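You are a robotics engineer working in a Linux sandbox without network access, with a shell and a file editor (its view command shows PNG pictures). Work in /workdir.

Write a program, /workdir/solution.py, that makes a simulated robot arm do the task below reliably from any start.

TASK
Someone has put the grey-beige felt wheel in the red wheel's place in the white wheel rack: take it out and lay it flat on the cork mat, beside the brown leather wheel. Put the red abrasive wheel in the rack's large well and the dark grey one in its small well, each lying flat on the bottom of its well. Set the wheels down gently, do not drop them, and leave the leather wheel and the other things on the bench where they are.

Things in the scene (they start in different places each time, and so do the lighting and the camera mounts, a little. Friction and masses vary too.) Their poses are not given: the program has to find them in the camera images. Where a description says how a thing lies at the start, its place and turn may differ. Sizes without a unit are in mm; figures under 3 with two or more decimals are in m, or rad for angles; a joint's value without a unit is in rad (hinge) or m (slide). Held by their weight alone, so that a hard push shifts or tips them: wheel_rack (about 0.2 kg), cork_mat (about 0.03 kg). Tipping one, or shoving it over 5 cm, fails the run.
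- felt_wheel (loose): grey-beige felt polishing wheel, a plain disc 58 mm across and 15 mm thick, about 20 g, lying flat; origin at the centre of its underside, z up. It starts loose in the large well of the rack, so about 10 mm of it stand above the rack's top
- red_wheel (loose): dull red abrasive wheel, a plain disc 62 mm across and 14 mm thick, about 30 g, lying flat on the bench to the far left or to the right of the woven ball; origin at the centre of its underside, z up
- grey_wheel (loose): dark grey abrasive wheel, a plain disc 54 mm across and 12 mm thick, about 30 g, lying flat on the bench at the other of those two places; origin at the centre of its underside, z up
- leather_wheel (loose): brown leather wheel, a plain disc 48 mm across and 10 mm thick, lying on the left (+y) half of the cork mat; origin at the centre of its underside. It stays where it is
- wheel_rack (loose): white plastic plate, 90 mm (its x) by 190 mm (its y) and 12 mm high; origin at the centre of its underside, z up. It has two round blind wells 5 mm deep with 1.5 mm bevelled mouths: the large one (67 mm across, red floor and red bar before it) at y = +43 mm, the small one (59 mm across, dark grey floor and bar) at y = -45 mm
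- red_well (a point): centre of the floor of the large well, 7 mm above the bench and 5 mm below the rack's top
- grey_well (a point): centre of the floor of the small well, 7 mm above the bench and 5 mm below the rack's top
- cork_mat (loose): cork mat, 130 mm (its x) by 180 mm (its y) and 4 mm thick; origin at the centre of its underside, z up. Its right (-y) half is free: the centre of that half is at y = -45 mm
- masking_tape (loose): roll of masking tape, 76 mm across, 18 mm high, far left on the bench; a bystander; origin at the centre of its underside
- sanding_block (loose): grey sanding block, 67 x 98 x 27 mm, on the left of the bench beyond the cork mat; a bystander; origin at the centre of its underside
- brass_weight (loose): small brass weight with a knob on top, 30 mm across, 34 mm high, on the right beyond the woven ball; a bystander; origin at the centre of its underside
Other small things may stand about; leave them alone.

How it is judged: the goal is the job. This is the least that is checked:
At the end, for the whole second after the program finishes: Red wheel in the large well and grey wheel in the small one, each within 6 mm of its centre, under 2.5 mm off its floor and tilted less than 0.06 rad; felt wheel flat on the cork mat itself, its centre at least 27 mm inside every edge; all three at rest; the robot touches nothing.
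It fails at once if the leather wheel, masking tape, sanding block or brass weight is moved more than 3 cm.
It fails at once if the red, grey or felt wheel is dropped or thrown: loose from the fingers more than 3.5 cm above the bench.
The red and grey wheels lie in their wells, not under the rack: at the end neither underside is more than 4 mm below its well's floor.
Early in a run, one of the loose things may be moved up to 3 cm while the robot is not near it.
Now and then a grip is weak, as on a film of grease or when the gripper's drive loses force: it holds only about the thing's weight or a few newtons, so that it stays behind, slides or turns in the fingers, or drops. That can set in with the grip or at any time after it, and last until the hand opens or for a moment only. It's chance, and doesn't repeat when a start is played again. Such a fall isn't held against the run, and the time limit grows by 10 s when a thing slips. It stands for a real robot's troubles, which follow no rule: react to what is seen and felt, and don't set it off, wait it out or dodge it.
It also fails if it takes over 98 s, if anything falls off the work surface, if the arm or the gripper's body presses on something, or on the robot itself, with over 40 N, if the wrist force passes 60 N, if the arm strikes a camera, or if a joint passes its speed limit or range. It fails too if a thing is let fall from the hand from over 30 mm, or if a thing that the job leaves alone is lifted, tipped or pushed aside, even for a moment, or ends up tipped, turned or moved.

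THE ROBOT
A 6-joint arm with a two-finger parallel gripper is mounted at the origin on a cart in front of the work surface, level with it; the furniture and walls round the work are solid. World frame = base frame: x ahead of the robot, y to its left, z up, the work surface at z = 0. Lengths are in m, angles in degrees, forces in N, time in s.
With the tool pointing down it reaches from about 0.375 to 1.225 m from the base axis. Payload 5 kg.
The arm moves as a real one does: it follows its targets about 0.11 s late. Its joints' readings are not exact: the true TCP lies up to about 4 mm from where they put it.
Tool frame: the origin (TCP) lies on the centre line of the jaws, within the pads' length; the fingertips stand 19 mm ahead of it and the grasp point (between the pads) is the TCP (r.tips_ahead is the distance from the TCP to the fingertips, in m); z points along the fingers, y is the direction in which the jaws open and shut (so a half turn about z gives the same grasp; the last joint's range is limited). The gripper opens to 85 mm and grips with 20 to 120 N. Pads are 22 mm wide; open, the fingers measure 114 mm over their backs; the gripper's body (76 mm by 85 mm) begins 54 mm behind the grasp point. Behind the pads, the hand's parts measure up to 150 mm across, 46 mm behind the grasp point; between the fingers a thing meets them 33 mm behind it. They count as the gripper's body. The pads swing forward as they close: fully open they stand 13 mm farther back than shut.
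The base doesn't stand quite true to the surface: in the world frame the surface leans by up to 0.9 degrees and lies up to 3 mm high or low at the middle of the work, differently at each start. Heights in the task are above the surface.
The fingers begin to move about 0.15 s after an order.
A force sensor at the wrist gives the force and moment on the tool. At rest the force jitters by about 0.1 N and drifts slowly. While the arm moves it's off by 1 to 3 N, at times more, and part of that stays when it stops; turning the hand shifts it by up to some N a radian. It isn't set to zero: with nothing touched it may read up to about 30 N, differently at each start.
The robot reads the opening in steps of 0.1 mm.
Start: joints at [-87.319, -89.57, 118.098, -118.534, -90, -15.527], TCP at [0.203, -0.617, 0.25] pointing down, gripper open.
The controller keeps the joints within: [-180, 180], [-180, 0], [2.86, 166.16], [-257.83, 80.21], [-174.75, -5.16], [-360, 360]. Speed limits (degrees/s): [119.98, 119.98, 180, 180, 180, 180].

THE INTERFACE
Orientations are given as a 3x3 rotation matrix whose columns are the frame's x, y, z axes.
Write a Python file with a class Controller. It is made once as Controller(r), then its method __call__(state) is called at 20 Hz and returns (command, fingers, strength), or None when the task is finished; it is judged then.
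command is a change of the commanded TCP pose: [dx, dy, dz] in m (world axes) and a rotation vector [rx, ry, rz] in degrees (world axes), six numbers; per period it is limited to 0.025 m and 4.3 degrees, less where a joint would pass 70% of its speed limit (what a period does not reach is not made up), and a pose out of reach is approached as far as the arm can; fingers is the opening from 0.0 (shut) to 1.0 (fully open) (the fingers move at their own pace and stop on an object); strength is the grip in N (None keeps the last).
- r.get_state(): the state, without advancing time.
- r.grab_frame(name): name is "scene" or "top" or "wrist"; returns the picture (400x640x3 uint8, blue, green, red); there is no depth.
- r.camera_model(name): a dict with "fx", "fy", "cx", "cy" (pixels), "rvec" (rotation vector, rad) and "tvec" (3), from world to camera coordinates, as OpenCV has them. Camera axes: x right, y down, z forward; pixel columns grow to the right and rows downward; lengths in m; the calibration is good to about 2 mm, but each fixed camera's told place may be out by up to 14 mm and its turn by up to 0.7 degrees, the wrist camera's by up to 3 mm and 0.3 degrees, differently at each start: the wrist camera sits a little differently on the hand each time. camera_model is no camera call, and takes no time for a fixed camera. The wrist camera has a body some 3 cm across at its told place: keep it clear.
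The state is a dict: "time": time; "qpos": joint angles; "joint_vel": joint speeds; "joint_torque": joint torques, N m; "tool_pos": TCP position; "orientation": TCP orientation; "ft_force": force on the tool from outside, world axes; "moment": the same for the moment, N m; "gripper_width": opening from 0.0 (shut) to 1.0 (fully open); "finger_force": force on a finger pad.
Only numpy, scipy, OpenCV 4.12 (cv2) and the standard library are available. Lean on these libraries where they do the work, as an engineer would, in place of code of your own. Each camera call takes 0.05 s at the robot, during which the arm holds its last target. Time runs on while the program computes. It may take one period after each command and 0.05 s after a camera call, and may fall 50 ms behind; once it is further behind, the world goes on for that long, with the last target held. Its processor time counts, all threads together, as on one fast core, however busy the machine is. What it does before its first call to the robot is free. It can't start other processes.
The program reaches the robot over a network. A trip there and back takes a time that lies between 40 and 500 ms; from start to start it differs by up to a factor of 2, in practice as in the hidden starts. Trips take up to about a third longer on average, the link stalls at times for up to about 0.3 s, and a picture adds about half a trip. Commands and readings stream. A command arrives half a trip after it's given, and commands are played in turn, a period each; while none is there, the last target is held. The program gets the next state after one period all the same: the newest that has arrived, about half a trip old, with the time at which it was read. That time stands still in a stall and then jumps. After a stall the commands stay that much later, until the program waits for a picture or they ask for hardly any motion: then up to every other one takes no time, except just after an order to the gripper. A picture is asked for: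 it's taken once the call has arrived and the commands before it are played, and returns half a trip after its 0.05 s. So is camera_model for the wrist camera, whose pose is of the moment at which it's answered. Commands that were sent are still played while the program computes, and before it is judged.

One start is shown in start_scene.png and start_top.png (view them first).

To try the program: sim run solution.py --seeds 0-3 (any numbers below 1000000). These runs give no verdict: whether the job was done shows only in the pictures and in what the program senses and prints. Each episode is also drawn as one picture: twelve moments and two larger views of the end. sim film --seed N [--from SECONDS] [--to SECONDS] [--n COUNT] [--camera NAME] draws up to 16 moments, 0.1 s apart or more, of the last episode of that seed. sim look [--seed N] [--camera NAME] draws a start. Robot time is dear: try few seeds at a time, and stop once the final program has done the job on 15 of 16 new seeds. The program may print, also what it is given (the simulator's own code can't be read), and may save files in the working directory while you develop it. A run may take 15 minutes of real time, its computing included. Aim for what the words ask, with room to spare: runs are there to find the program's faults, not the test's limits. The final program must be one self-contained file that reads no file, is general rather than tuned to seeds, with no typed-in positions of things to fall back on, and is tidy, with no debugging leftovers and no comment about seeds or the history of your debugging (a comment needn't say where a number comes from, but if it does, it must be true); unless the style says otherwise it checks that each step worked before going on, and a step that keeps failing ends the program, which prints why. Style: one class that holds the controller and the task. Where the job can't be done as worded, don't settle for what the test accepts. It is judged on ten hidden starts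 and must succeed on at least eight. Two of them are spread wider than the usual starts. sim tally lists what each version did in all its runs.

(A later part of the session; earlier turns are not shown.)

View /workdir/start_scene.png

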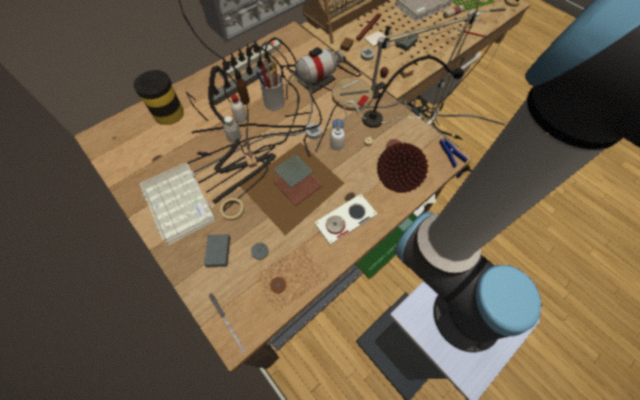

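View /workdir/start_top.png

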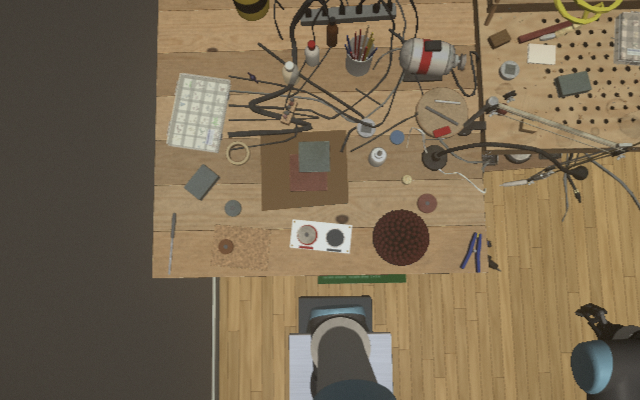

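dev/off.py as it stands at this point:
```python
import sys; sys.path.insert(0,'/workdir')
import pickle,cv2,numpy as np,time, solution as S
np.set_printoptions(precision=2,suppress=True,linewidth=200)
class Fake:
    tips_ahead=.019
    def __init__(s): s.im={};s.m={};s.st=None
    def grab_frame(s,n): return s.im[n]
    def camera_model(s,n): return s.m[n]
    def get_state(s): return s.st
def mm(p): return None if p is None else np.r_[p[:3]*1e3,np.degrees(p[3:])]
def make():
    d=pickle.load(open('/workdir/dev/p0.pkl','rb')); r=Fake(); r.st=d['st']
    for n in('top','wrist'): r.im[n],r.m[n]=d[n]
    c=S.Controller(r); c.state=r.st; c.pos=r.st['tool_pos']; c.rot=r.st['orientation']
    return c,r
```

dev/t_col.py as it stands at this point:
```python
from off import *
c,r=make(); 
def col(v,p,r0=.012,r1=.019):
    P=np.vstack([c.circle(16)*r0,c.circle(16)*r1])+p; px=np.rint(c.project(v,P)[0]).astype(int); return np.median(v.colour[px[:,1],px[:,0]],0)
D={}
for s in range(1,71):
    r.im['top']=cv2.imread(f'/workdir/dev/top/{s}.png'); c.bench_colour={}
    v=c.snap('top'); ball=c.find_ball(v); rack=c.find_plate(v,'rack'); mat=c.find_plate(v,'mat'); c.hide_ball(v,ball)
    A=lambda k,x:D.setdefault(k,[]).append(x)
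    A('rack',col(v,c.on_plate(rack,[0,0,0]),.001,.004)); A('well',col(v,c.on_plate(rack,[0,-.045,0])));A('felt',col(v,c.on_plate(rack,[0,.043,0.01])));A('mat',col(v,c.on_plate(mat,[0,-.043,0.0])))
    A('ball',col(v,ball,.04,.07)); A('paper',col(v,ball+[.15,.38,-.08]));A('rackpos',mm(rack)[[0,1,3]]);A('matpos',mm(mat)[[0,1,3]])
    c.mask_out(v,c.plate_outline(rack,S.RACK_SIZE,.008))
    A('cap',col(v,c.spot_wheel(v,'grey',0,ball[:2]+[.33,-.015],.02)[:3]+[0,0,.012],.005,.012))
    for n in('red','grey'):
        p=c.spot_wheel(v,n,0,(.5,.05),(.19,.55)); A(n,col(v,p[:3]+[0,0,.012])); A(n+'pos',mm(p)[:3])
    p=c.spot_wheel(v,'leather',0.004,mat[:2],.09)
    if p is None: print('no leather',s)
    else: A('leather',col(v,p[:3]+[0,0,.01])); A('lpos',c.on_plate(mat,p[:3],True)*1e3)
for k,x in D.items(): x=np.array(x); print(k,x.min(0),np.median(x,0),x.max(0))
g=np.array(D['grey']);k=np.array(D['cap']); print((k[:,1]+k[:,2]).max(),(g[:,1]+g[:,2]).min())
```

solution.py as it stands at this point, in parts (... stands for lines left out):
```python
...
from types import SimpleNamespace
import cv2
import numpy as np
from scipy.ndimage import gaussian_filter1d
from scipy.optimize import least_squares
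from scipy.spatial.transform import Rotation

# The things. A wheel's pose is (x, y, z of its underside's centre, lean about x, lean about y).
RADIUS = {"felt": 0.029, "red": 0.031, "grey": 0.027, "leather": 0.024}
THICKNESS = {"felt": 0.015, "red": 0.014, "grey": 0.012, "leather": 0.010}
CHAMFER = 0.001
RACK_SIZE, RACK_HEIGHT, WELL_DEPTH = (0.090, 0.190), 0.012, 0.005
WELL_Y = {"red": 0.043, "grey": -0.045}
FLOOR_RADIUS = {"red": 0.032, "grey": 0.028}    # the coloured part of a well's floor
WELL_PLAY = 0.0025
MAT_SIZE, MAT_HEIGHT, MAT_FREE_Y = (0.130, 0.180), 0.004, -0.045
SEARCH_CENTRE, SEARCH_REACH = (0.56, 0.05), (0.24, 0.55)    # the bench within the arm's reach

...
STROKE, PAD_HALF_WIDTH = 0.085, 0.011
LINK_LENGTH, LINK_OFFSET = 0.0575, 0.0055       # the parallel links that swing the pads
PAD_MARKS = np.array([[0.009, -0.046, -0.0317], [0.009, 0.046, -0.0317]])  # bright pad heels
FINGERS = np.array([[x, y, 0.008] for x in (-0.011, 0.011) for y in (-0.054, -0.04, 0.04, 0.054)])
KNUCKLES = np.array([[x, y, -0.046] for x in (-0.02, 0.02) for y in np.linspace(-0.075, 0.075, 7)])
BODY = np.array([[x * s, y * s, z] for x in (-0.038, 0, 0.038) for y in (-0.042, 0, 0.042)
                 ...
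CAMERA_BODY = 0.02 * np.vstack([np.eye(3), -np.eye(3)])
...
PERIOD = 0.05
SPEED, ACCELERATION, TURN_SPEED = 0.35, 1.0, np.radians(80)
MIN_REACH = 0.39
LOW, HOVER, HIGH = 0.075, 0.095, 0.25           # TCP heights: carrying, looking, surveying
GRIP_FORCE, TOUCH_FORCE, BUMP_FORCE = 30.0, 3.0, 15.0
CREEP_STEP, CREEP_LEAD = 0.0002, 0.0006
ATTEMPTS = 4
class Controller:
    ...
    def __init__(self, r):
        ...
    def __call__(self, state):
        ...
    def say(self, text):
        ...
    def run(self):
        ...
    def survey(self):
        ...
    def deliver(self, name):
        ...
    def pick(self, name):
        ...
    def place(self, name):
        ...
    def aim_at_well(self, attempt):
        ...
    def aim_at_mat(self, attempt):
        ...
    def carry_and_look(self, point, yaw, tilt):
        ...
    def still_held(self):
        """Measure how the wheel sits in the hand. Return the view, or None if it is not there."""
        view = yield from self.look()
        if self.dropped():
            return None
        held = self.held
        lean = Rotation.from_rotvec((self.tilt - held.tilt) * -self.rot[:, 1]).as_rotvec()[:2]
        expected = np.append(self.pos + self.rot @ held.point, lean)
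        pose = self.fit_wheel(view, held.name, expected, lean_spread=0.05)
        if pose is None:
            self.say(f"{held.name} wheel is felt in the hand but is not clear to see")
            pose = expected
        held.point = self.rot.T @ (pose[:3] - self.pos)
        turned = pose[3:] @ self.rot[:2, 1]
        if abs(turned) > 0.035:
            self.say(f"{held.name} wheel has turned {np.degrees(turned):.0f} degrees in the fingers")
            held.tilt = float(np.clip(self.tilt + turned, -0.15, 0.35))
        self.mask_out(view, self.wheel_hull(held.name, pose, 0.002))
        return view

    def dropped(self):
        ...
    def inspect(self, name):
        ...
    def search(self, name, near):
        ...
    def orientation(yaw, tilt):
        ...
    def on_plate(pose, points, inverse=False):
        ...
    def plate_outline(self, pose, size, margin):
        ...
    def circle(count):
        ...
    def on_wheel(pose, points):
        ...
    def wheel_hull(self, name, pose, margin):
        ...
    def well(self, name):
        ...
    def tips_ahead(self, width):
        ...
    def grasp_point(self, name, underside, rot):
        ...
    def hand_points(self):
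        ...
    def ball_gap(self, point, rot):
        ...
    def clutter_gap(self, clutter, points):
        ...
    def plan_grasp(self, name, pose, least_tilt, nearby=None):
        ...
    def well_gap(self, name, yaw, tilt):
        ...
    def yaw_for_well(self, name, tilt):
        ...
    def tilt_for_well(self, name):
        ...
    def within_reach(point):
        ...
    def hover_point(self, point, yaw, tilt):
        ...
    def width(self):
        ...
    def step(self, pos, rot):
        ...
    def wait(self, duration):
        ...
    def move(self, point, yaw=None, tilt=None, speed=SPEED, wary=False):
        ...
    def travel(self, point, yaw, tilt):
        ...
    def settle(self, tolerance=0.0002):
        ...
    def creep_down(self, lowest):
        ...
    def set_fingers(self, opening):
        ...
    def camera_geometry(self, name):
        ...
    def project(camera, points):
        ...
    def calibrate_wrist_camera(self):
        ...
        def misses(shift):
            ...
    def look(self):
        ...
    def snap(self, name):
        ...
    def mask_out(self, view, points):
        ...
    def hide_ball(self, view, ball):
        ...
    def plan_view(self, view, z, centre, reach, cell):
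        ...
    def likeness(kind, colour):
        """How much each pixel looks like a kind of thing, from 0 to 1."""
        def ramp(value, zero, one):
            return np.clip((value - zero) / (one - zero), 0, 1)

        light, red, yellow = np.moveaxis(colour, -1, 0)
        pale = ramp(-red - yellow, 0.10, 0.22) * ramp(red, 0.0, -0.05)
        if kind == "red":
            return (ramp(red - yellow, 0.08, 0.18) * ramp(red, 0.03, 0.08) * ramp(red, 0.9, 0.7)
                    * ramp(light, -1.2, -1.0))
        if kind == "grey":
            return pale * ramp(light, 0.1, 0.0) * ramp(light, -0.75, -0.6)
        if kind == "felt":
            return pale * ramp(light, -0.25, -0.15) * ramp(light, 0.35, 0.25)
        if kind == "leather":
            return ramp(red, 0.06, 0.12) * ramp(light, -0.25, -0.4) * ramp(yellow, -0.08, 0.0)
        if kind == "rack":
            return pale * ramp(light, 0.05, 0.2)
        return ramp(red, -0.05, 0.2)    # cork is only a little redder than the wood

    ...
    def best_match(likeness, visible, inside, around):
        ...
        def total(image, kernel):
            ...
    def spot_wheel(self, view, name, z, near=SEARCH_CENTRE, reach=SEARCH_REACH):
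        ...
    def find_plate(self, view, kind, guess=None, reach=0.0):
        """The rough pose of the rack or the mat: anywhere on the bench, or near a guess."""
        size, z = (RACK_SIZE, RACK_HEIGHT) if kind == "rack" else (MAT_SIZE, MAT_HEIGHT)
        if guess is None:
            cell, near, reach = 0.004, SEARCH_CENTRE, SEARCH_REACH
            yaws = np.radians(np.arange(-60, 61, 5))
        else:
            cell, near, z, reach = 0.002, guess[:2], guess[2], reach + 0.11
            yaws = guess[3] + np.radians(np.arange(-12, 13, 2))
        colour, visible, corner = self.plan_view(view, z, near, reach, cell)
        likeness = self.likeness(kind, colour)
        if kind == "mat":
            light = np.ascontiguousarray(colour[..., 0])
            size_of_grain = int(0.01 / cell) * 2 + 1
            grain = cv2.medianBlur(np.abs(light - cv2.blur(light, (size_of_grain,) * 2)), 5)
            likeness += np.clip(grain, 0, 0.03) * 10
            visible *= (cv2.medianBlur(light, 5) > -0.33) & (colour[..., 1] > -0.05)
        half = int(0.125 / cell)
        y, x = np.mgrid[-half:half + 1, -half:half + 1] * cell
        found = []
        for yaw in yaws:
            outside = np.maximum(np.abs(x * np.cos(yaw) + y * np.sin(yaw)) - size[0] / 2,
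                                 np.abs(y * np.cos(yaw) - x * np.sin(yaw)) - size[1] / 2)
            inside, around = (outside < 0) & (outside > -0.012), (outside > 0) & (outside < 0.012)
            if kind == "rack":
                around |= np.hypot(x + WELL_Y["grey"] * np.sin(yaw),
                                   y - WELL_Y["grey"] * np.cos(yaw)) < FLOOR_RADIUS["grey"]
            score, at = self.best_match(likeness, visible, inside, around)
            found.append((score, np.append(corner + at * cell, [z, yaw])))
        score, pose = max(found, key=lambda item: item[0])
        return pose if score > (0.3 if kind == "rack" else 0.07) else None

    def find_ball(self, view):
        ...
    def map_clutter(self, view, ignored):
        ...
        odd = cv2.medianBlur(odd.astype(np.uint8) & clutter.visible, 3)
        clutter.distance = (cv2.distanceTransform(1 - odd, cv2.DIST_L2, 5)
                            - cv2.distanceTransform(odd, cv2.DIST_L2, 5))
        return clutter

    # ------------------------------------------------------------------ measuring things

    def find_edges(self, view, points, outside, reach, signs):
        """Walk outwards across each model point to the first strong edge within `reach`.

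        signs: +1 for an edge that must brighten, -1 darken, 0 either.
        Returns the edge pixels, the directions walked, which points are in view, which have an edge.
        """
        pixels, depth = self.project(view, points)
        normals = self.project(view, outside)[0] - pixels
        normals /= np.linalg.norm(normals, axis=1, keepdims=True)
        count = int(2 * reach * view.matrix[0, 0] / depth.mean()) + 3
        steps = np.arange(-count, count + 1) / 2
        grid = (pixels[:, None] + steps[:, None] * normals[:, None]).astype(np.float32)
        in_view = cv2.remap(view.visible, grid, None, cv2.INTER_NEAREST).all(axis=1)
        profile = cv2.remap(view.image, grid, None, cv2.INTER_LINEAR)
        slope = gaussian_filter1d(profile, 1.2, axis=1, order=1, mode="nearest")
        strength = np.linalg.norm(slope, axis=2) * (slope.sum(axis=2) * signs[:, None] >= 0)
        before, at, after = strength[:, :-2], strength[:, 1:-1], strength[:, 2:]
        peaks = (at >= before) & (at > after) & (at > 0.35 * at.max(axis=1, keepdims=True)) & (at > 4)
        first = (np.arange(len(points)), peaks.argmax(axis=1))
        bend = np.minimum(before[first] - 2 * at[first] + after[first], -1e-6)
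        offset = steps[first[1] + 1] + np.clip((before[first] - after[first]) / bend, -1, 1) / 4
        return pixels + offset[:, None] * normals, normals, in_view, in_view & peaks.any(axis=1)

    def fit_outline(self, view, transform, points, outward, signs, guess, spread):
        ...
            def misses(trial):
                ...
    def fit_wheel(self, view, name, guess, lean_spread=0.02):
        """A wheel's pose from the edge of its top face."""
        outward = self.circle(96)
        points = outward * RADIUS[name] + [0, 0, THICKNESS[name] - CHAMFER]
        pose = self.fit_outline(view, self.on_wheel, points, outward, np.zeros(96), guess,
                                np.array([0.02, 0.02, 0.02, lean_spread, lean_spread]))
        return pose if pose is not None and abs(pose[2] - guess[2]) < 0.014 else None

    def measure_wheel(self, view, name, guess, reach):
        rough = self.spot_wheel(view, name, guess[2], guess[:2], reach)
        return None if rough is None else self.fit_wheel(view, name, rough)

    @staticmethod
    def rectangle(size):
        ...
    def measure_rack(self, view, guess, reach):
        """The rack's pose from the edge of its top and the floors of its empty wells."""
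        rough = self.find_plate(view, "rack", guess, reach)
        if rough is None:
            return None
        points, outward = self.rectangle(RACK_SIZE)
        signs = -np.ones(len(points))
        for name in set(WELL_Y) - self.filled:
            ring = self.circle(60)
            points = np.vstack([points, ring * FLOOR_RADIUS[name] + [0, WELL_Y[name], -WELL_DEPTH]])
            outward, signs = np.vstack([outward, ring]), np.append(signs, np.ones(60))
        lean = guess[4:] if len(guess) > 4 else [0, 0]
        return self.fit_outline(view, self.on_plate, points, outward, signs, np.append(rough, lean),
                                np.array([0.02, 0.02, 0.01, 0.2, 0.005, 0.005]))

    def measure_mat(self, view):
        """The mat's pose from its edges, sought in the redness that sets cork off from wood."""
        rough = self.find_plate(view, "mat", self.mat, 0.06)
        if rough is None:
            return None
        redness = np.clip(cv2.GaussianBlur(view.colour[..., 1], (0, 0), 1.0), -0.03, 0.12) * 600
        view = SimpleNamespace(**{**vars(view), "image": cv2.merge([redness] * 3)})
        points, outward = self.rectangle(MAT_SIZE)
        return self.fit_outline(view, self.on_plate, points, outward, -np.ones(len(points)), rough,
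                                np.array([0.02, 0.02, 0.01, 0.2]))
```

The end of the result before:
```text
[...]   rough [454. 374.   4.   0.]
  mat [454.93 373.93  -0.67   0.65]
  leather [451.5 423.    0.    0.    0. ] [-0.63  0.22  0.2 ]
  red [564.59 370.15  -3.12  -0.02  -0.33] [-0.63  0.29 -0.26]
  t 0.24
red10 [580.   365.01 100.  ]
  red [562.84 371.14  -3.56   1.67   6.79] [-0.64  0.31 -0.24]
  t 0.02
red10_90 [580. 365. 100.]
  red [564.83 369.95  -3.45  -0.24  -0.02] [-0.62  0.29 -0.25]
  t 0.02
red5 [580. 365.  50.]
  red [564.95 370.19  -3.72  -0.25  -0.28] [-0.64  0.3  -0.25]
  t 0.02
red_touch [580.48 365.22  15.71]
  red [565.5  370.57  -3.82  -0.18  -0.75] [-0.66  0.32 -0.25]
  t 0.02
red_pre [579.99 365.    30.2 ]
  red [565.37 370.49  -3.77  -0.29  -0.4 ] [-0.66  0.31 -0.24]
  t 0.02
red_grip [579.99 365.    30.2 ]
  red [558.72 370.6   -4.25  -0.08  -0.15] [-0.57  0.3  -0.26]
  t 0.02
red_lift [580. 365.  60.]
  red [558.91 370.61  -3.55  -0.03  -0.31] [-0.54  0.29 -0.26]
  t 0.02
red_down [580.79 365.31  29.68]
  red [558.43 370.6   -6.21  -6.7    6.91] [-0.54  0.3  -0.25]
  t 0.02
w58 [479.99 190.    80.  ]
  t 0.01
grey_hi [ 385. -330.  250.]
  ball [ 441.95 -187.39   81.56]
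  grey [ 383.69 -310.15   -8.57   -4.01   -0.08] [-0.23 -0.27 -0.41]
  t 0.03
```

```bash
cd /workdir/dev; cat > t_e.py <<'E'
from off import *
c,r=make(); c.calibrate_wrist_camera()
log,P=pickle.load(open('p1.pkl','rb'))
out=[]
rec=[];fe=c.find_edges
def f(*a):
    x=fe(*a); rec.append(x); return x
c.find_edges=f
for i,n,g in ((1,'felt',(.45,.04,.004)),(2,'felt',(.45,.04,.004)),(3,'felt',(.45,.04,.004)),(5,'red',(.58,.365,0)),(8,'red',(.58,.365,0)),(0,'grey',(.385,-.32,0))):
    name,im,m,st=P[i]; r.im['wrist']=im; r.st=st; v=c.snap('wrist'); rec.clear()
    p=c.measure_wheel(v,n,np.r_[g,0,0],.05); print(n,mm(p))
    e=rec[0][0]; ctr=e.mean(0).astype(int); h=int(np.ptp(e[:,0])*.62); k=600/(2*h); o=ctr-h
    z=cv2.resize(im[o[1]:o[1]+2*h,o[0]:o[0]+2*h],(600,600),interpolation=cv2.INTER_CUBIC)
    for x,col in((rec[0],(255,0,0)),(rec[-1],(0,255,0))):
        for q in x[0][x[3]]: cv2.circle(z,tuple(((q-o+.5)*k).astype(int).tolist()),2,col,-1)
    out.append(z)
r.im['top']=cv2.imread('top/6.png');v=c.snap('top'); L=[];bm=c.best_match
def g(l,vi,*a): L.append((l,vi)); return bm(l,vi,*a)
c.best_match=g; print(mm(c.find_plate(v,'mat')))
z=cv2.resize(np.clip((L[0][0]*L[0][1]).T*255,0,255).astype(np.uint8),(1800,786),interpolation=0)
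cv2.imwrite('../z.png',np.vstack([np.hstack(out[:3]),np.hstack(out[3:]),cv2.cvtColor(z,8)]))
E
python3 t_e.py
```

View /workdir/z.png

```text
felt [445.63  45.31  -2.44   0.02   4.6 ]
felt [444.79  46.3   -7.17   0.37   0.21]
felt [448.95  41.46  -8.31   0.27  -1.52]
red [563.61 371.8   -4.22   1.67   6.75]
red [564.83 371.31  -4.52  -0.18  -0.74]
grey [ 384.07 -311.05   -9.33   -3.86   -0.04]
[612. 160.   4.   0.]
```

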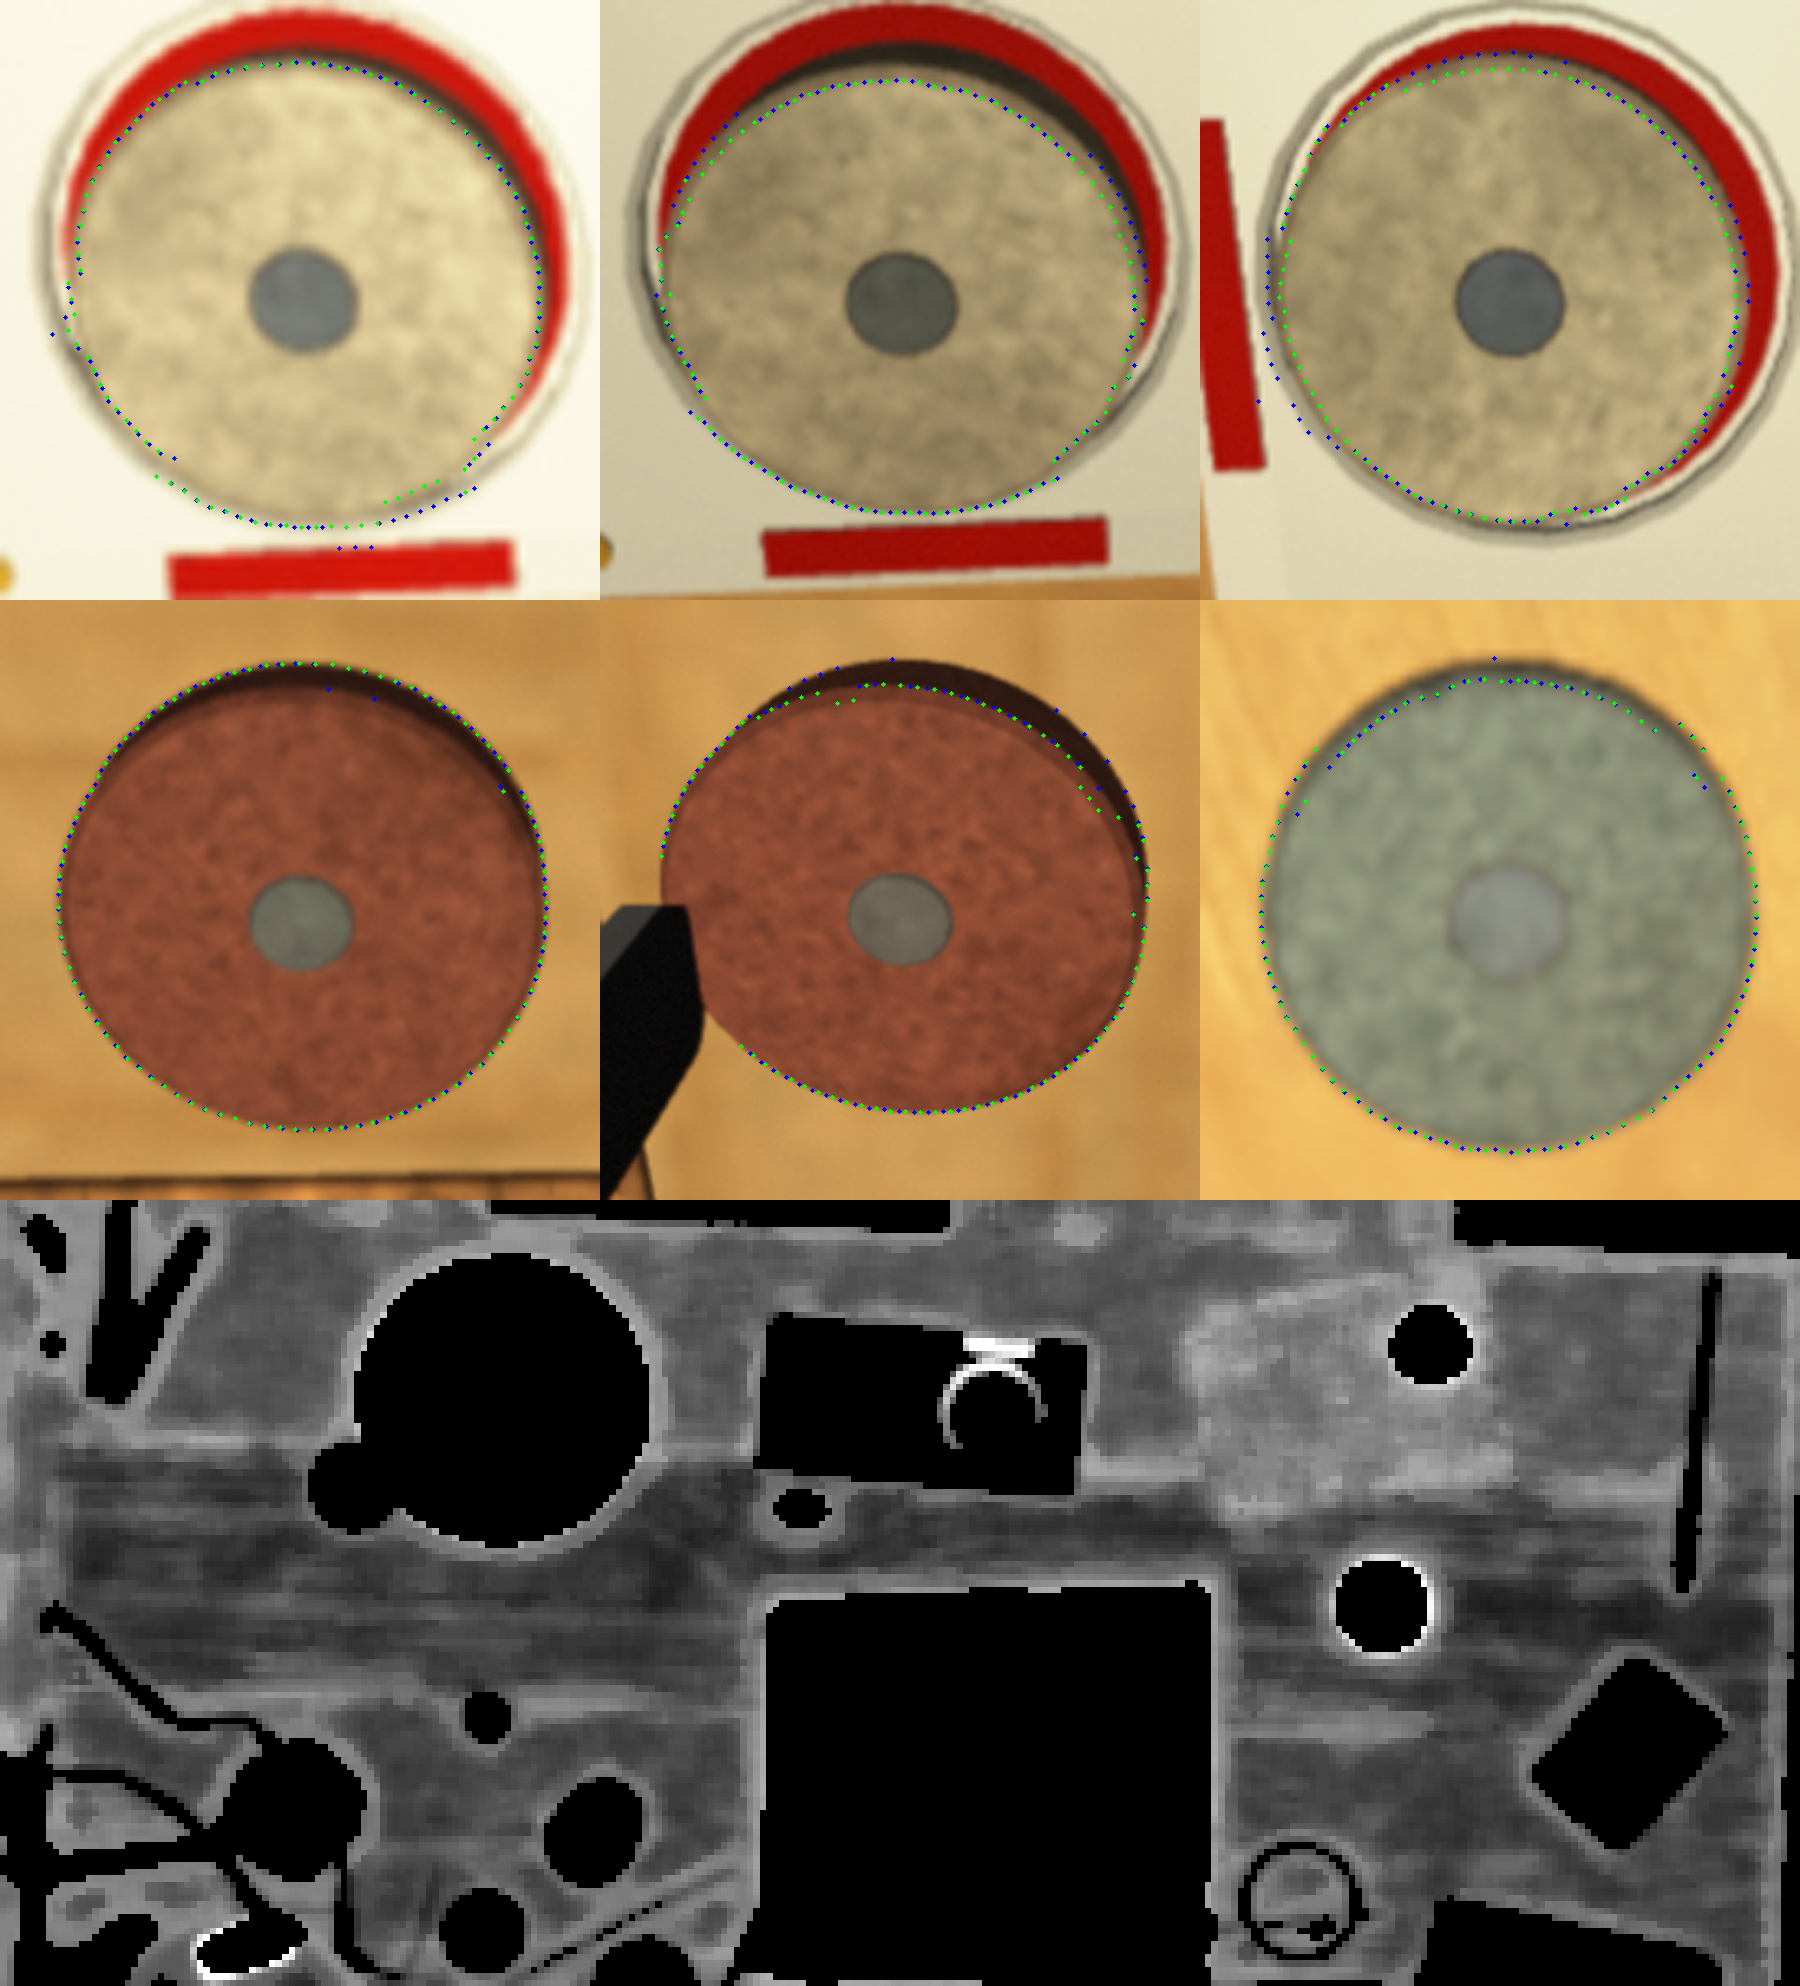

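```bash
cd /workdir; python3 - <<'E'
s=open('solution.py').read()
a=s.index("        if kind == \"mat\":\n            light"); b=s.index("        half = int(0.125")
s=s[:a]+s[b:]
s=s.replace("""        return ramp(red, -0.05, 0.2)    # cork is only a little redder than the wood
""","""        # Cork is only a little redder than the wood; what is neither counts as plain wood.
        woody = (cv2.medianBlur(light.copy(), 5) > -0.33) & (red > -0.05)
        return ramp(red * cv2.erode(woody.astype(np.uint8), np.ones((3, 3))), -0.05, 0.2)
""")
s=s.replace("""            return pale * ramp(light, 0.1, 0.0) * ramp(light, -0.75, -0.6)
""","""            return (pale * ramp(light, 0.1, 0.0) * ramp(light, -0.7, -0.5)
                    * ramp(red + yellow, -2.0, -0.45))
""")
s=s.replace("CHAMFER = 0.001\n","CHAMFER, HUB_RADIUS = 0.0015, 0.0067\n")
a=s.index("    def find_edges"); b=s.index("    def measure_wheel")
s=s[:a]+'''    def edge_profiles(self, view, points, outside, reach, signs):
        """Edge strength along lines, `reach` each way, that cross the model's points outwards.

        signs: +1 for an edge that must brighten, -1 darken, 0 either. Returns the points' pixels,
        the lines' directions, the strengths (two per pixel) and which lines are in full view.
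        """
        pixels, depth = self.project(view, points)
        normals = self.project(view, outside)[0] - pixels
        normals /= np.linalg.norm(normals, axis=1, keepdims=True)
        count = int(2 * reach * view.matrix[0, 0] / depth.mean()) + 4
        steps = np.arange(-count, count + 1) / 2
        grid = (pixels[:, None] + steps[:, None] * normals[:, None]).astype(np.float32)
        in_view = cv2.remap(view.visible, grid, None, cv2.INTER_NEAREST).all(axis=1)
        profile = cv2.remap(view.image, grid, None, cv2.INTER_LINEAR)
        slope = gaussian_filter1d(profile, 1.2, axis=1, order=1, mode="nearest")
        strength = np.linalg.norm(slope, axis=2) * (slope.sum(axis=2) * np.reshape(signs, (-1, 1)) >= 0)
        return pixels, normals, strength, in_view

    def fit_outline(self, view, transform, points, outward, signs, guess, spread, reaches):
        """Refine a pose until the model's outline lies on the picture's edges; None if it won't."""
        pose = guess = np.array(guess, float)
        for reach in reaches:
            pixels, normals, strength, in_view = self.edge_profiles(
                view, transform(pose, points), transform(pose, points + 0.001 * outward), reach, signs)
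            before, at, after = strength[:, :-2], strength[:, 1:-1], strength[:, 2:]
            steps = (np.arange(at.shape[1]) - at.shape[1] // 2) / 2
            peaks = at * ((at >= before) & (at > after) & (at > 3)) * np.exp(-(steps / steps[-1]) ** 2)
            found = in_view & peaks.any(axis=1)
            if found.sum() < 25:
                return None
            best = (np.flatnonzero(found), peaks[found].argmax(axis=1))
            offset = steps[best[1]] + (before - after)[best] / (before - 2 * at + after)[best] / 4
            edges = pixels[found] + offset[:, None] * normals[found]

            def misses(trial):
                gap = self.project(view, transform(trial, points[found]))[0] - edges
                return np.append((gap * normals[found]).sum(axis=1), (trial - guess) / spread)

            fit = least_squares(misses, pose, loss="cauchy", f_scale=0.3 + 200 * reach,
                                x_scale=spread, max_nfev=20)
            pose = fit.x
        agreeing = np.sum(np.abs(fit.fun[:-len(pose)]) < 1.0)
        return pose if agreeing > max(25, 0.6 * in_view.sum()) else None

    def fit_wheel(self, view, name, guess):
        """A wheel's pose from its edges, which lie so close together that they are first matched
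        all at once, over a grid of poses round the guess."""
        radius, thickness, ring = RADIUS[name], THICKNESS[name], self.circle(72)
        ray = guess[:3] + [0, 0, thickness] - view.centre
        facing = ring[(view.centre - guess[:3] - ring * radius) @ ray * 0 == 0]
        facing = ring[np.sum((view.centre - guess[:3] - ring * radius) * ring, axis=1) > 0.025]
        parts = [(ring, radius, thickness - CHAMFER), (ring[::3], HUB_RADIUS, thickness),
                 (facing, radius, CHAMFER), (facing, radius - CHAMFER, thickness)]
        outward = np.vstack([part[0] for part in parts])
        points = np.vstack([around * r + [0, 0, z] for around, r, z in parts])
        pixels, normals, strength, in_view = self.edge_profiles(
            view, self.on_wheel(guess, points), self.on_wheel(guess, points + 0.001 * outward), 0.005, 0)
        if in_view.sum() < 40:
            return None
        moves = np.array([[0.0004, 0, 0, 0, 0], [0, 0.0004, 0, 0, 0], [*(0.002 * ray / ray[2]), 0, 0],
                          [0, 0.07 * thickness, 0, 0.07, 0], [-0.07 * thickness, 0, 0, 0, 0.07]])
        slides = np.array([np.sum((self.project(view, self.on_wheel(guess + move, points))[0] - pixels)
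                                  * normals, axis=1)[in_view] for move in moves], np.float32)
        grid = np.mgrid[-7:8, -7:8, -5:6, -1:2, -1:2].reshape(5, -1).T.astype(np.float32)
        columns = 2 * grid @ slides + strength.shape[1] // 2
        rows = np.broadcast_to(np.arange(in_view.sum(), dtype=np.float32), columns.shape)
        votes = cv2.remap(np.sqrt(strength[in_view]), columns, rows, cv2.INTER_LINEAR).mean(axis=1)
        rough = guess + grid[np.argmax(votes * (1 - 0.02 * np.abs(grid[:, 3:]).sum(axis=1)))] @ moves
        sharp = len(points) - len(facing)
        return self.fit_outline(view, self.on_wheel, points[:sharp], outward[:sharp], 0, rough,
                                np.array([0.01, 0.01, 0.01, 0.04, 0.04]), (0.0004, 0.0001))

'''.replace("        facing = ring[(view.centre - guess[:3] - ring * radius) @ ray * 0 == 0]\n","")+s[b:]
s=s.replace("np.array([0.02, 0.02, 0.01, 0.2, 0.005, 0.005]))","np.array([0.02, 0.02, 0.01, 0.2, 0.005, 0.005]), (0.004, 0.002, 0.001))")
s=s.replace("-np.ones(len(points)), rough,\n                                np.array([0.02, 0.02, 0.01, 0.2]))","-1, rough,\n                                np.array([0.02, 0.02, 0.01, 0.2]), (0.005, 0.003, 0.002))")
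s=s.replace("pose = self.fit_wheel(view, held.name, expected, lean_spread=0.05)","pose = self.fit_wheel(view, held.name, expected)")
open('solution.py','w').write(s)
E
cd dev; python3 t_col.py; python3 t_wr.py
cat > t_e.py <<'E'
from off import *
c,r=make(); c.calibrate_wrist_camera()
log,P=pickle.load(open('p1.pkl','rb'))
out=[]
for i,n,g in ((1,'felt',(.45,.04,.004)),(2,'felt',(.45,.04,.004)),(3,'felt',(.45,.04,.004)),(5,'red',(.58,.365,0)),(8,'red',(.58,.365,0)),(0,'grey',(.385,-.32,0))):
    name,im,m,st=P[i]; r.im['wrist']=im; r.st=st; v=c.snap('wrist')
    p=c.measure_wheel(v,n,np.r_[g,0,0],.05); R,T,C=S.RADIUS[n],S.THICKNESS[n],S.CHAMFER
    e=c.project(v,c.on_wheel(p,np.vstack([c.circle(48)*a+[0,0,b] for a,b in((R,T-C),(R-C,T),(R,C),(S.HUB_RADIUS,T))])))[0]
    ctr=e.mean(0).astype(int); h=int(np.ptp(e[:,0])*.62); k=600/(2*h); o=ctr-h
    z=cv2.resize(im[o[1]:o[1]+2*h,o[0]:o[0]+2*h],(600,600),interpolation=cv2.INTER_CUBIC)
    for j,q in enumerate(e): cv2.circle(z,tuple(((q-o+.5)*k).astype(int).tolist()),1,[(0,255,0),(255,0,0),(255,255,0),(0,255,0)][j//48],-1)
    out.append(z)
cv2.imwrite('../z.png',np.vstack([np.hstack(out[:3]),np.hstack(out[3:])]))
E
python3 t_e.py
```

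View /workdir/z.png

```text
cal [  83.06   18.23 -121.81]
rack_hi [450.   0. 250.]
  ball [ 443.18 -188.04   82.59]
  rack [450.68   1.01   9.29   2.41   0.53   0.05] [ 0.38 -0.27 -0.57] well [-0.67 -0.37 -0.61]
  felt [446.83  44.04   3.78   1.16   0.77] [ 0.14 -0.19 -0.35]
  t 0.38
rack_lo [450.  30. 100.]
  rack [451.87   1.12   8.06   2.38   0.45  -0.28] [ 0.49 -0.25 -0.44] well [-0.8  -0.31 -0.55]
  felt [447.77  44.07   1.56   0.43   1.04] [ 0.12 -0.18 -0.29]
  t 0.39
rack_lo90 [450.   0. 100.]
  rack [453.79   0.08   8.12   2.45  -0.01  -0.2 ] [ 0.43 -0.25 -0.44] well [-0.84 -0.28 -0.55]
  felt [450.29  42.47   2.5   -1.04  -0.01] [ 0.13 -0.19 -0.3 ]
  t 0.37
mat [450. 350. 160.]
  rough [454. 376.   4.   0.]
  mat [454.94 373.92  -0.61   0.64]
  leather [451.5 423.    0.    0.    0. ] [-0.63  0.22  0.2 ]
  red [565.31 369.69  -4.11  -0.41  -1.07] [-0.64  0.29 -0.25]
  t 0.57
red10 [580.   365.01 100.  ]
  red [561.96 371.38  -3.99   0.28   0.16] [-0.65  0.31 -0.24]
  t 0.14
red10_90 [580. 365. 100.]
  red [564.59 369.38  -3.99  -0.88  -0.02] [-0.62  0.29 -0.25]
  t 0.13
red5 [580. 365.  50.]
  red [564.81 369.91  -3.67  -0.65  -0.21] [-0.64  0.3  -0.25]
  t 0.12
red_touch [580.48 365.22  15.71]
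  red [565.44 370.42  -3.5   -0.3   -0.72] [-0.67  0.32 -0.25]
  t 0.14
red_pre [579.99 365.    30.2 ]
  red [565.29 370.31  -3.52  -0.46  -0.38] [-0.65  0.31 -0.24]
  t 0.14
red_grip [579.99 365.    30.2 ]
  red [558.56 369.95  -3.97  -1.64  -0.19] [-0.57  0.3  -0.26]
  t 0.10
red_lift [580. 365.  60.]
  red [558.51 369.93  -4.1   -1.06   0.03] [-0.55  0.29 -0.25]
  t 0.11
red_down [580.79 365.31  29.68]
  red [559.18 370.2   -4.03  -1.54   0.07] [-0.57  0.3  -0.25]
  t 0.09
w58 [479.99 190.    80.  ]
  t 0.02
grey_hi [ 385. -330.  250.]
  ball [ 441.95 -187.39   81.56]
  grey [ 383.8  -309.31   -7.87    8.84   -3.25] [-0.24 -0.27 -0.41]
  t 0.14
Traceback (most recent call last):
  File "/workdir/dev/t_col.py", line 10, in <module>
    A('rack',col(v,c.on_plate(rack,[0,0,0]),.001,.004)); A('well',col(v,c.on_plate(rack,[0,-.045,0])));A('felt',col(v,c.on_plate(rack,[0,.043,0.01])));A('mat',col(v,c.on_plate(mat,[0,-.043,0.0])))
                                                                                                                                                                     ~~~~~~~~~~^^^^^^^^^^^^^^^^^^^
  File "/workdir/solution.py", line 347, in on_plate
    rot = Rotation.from_rotvec([0, 0, pose[3]])
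                                      ~~~~^^^
TypeError: 'NoneType' object is not subscriptable
```

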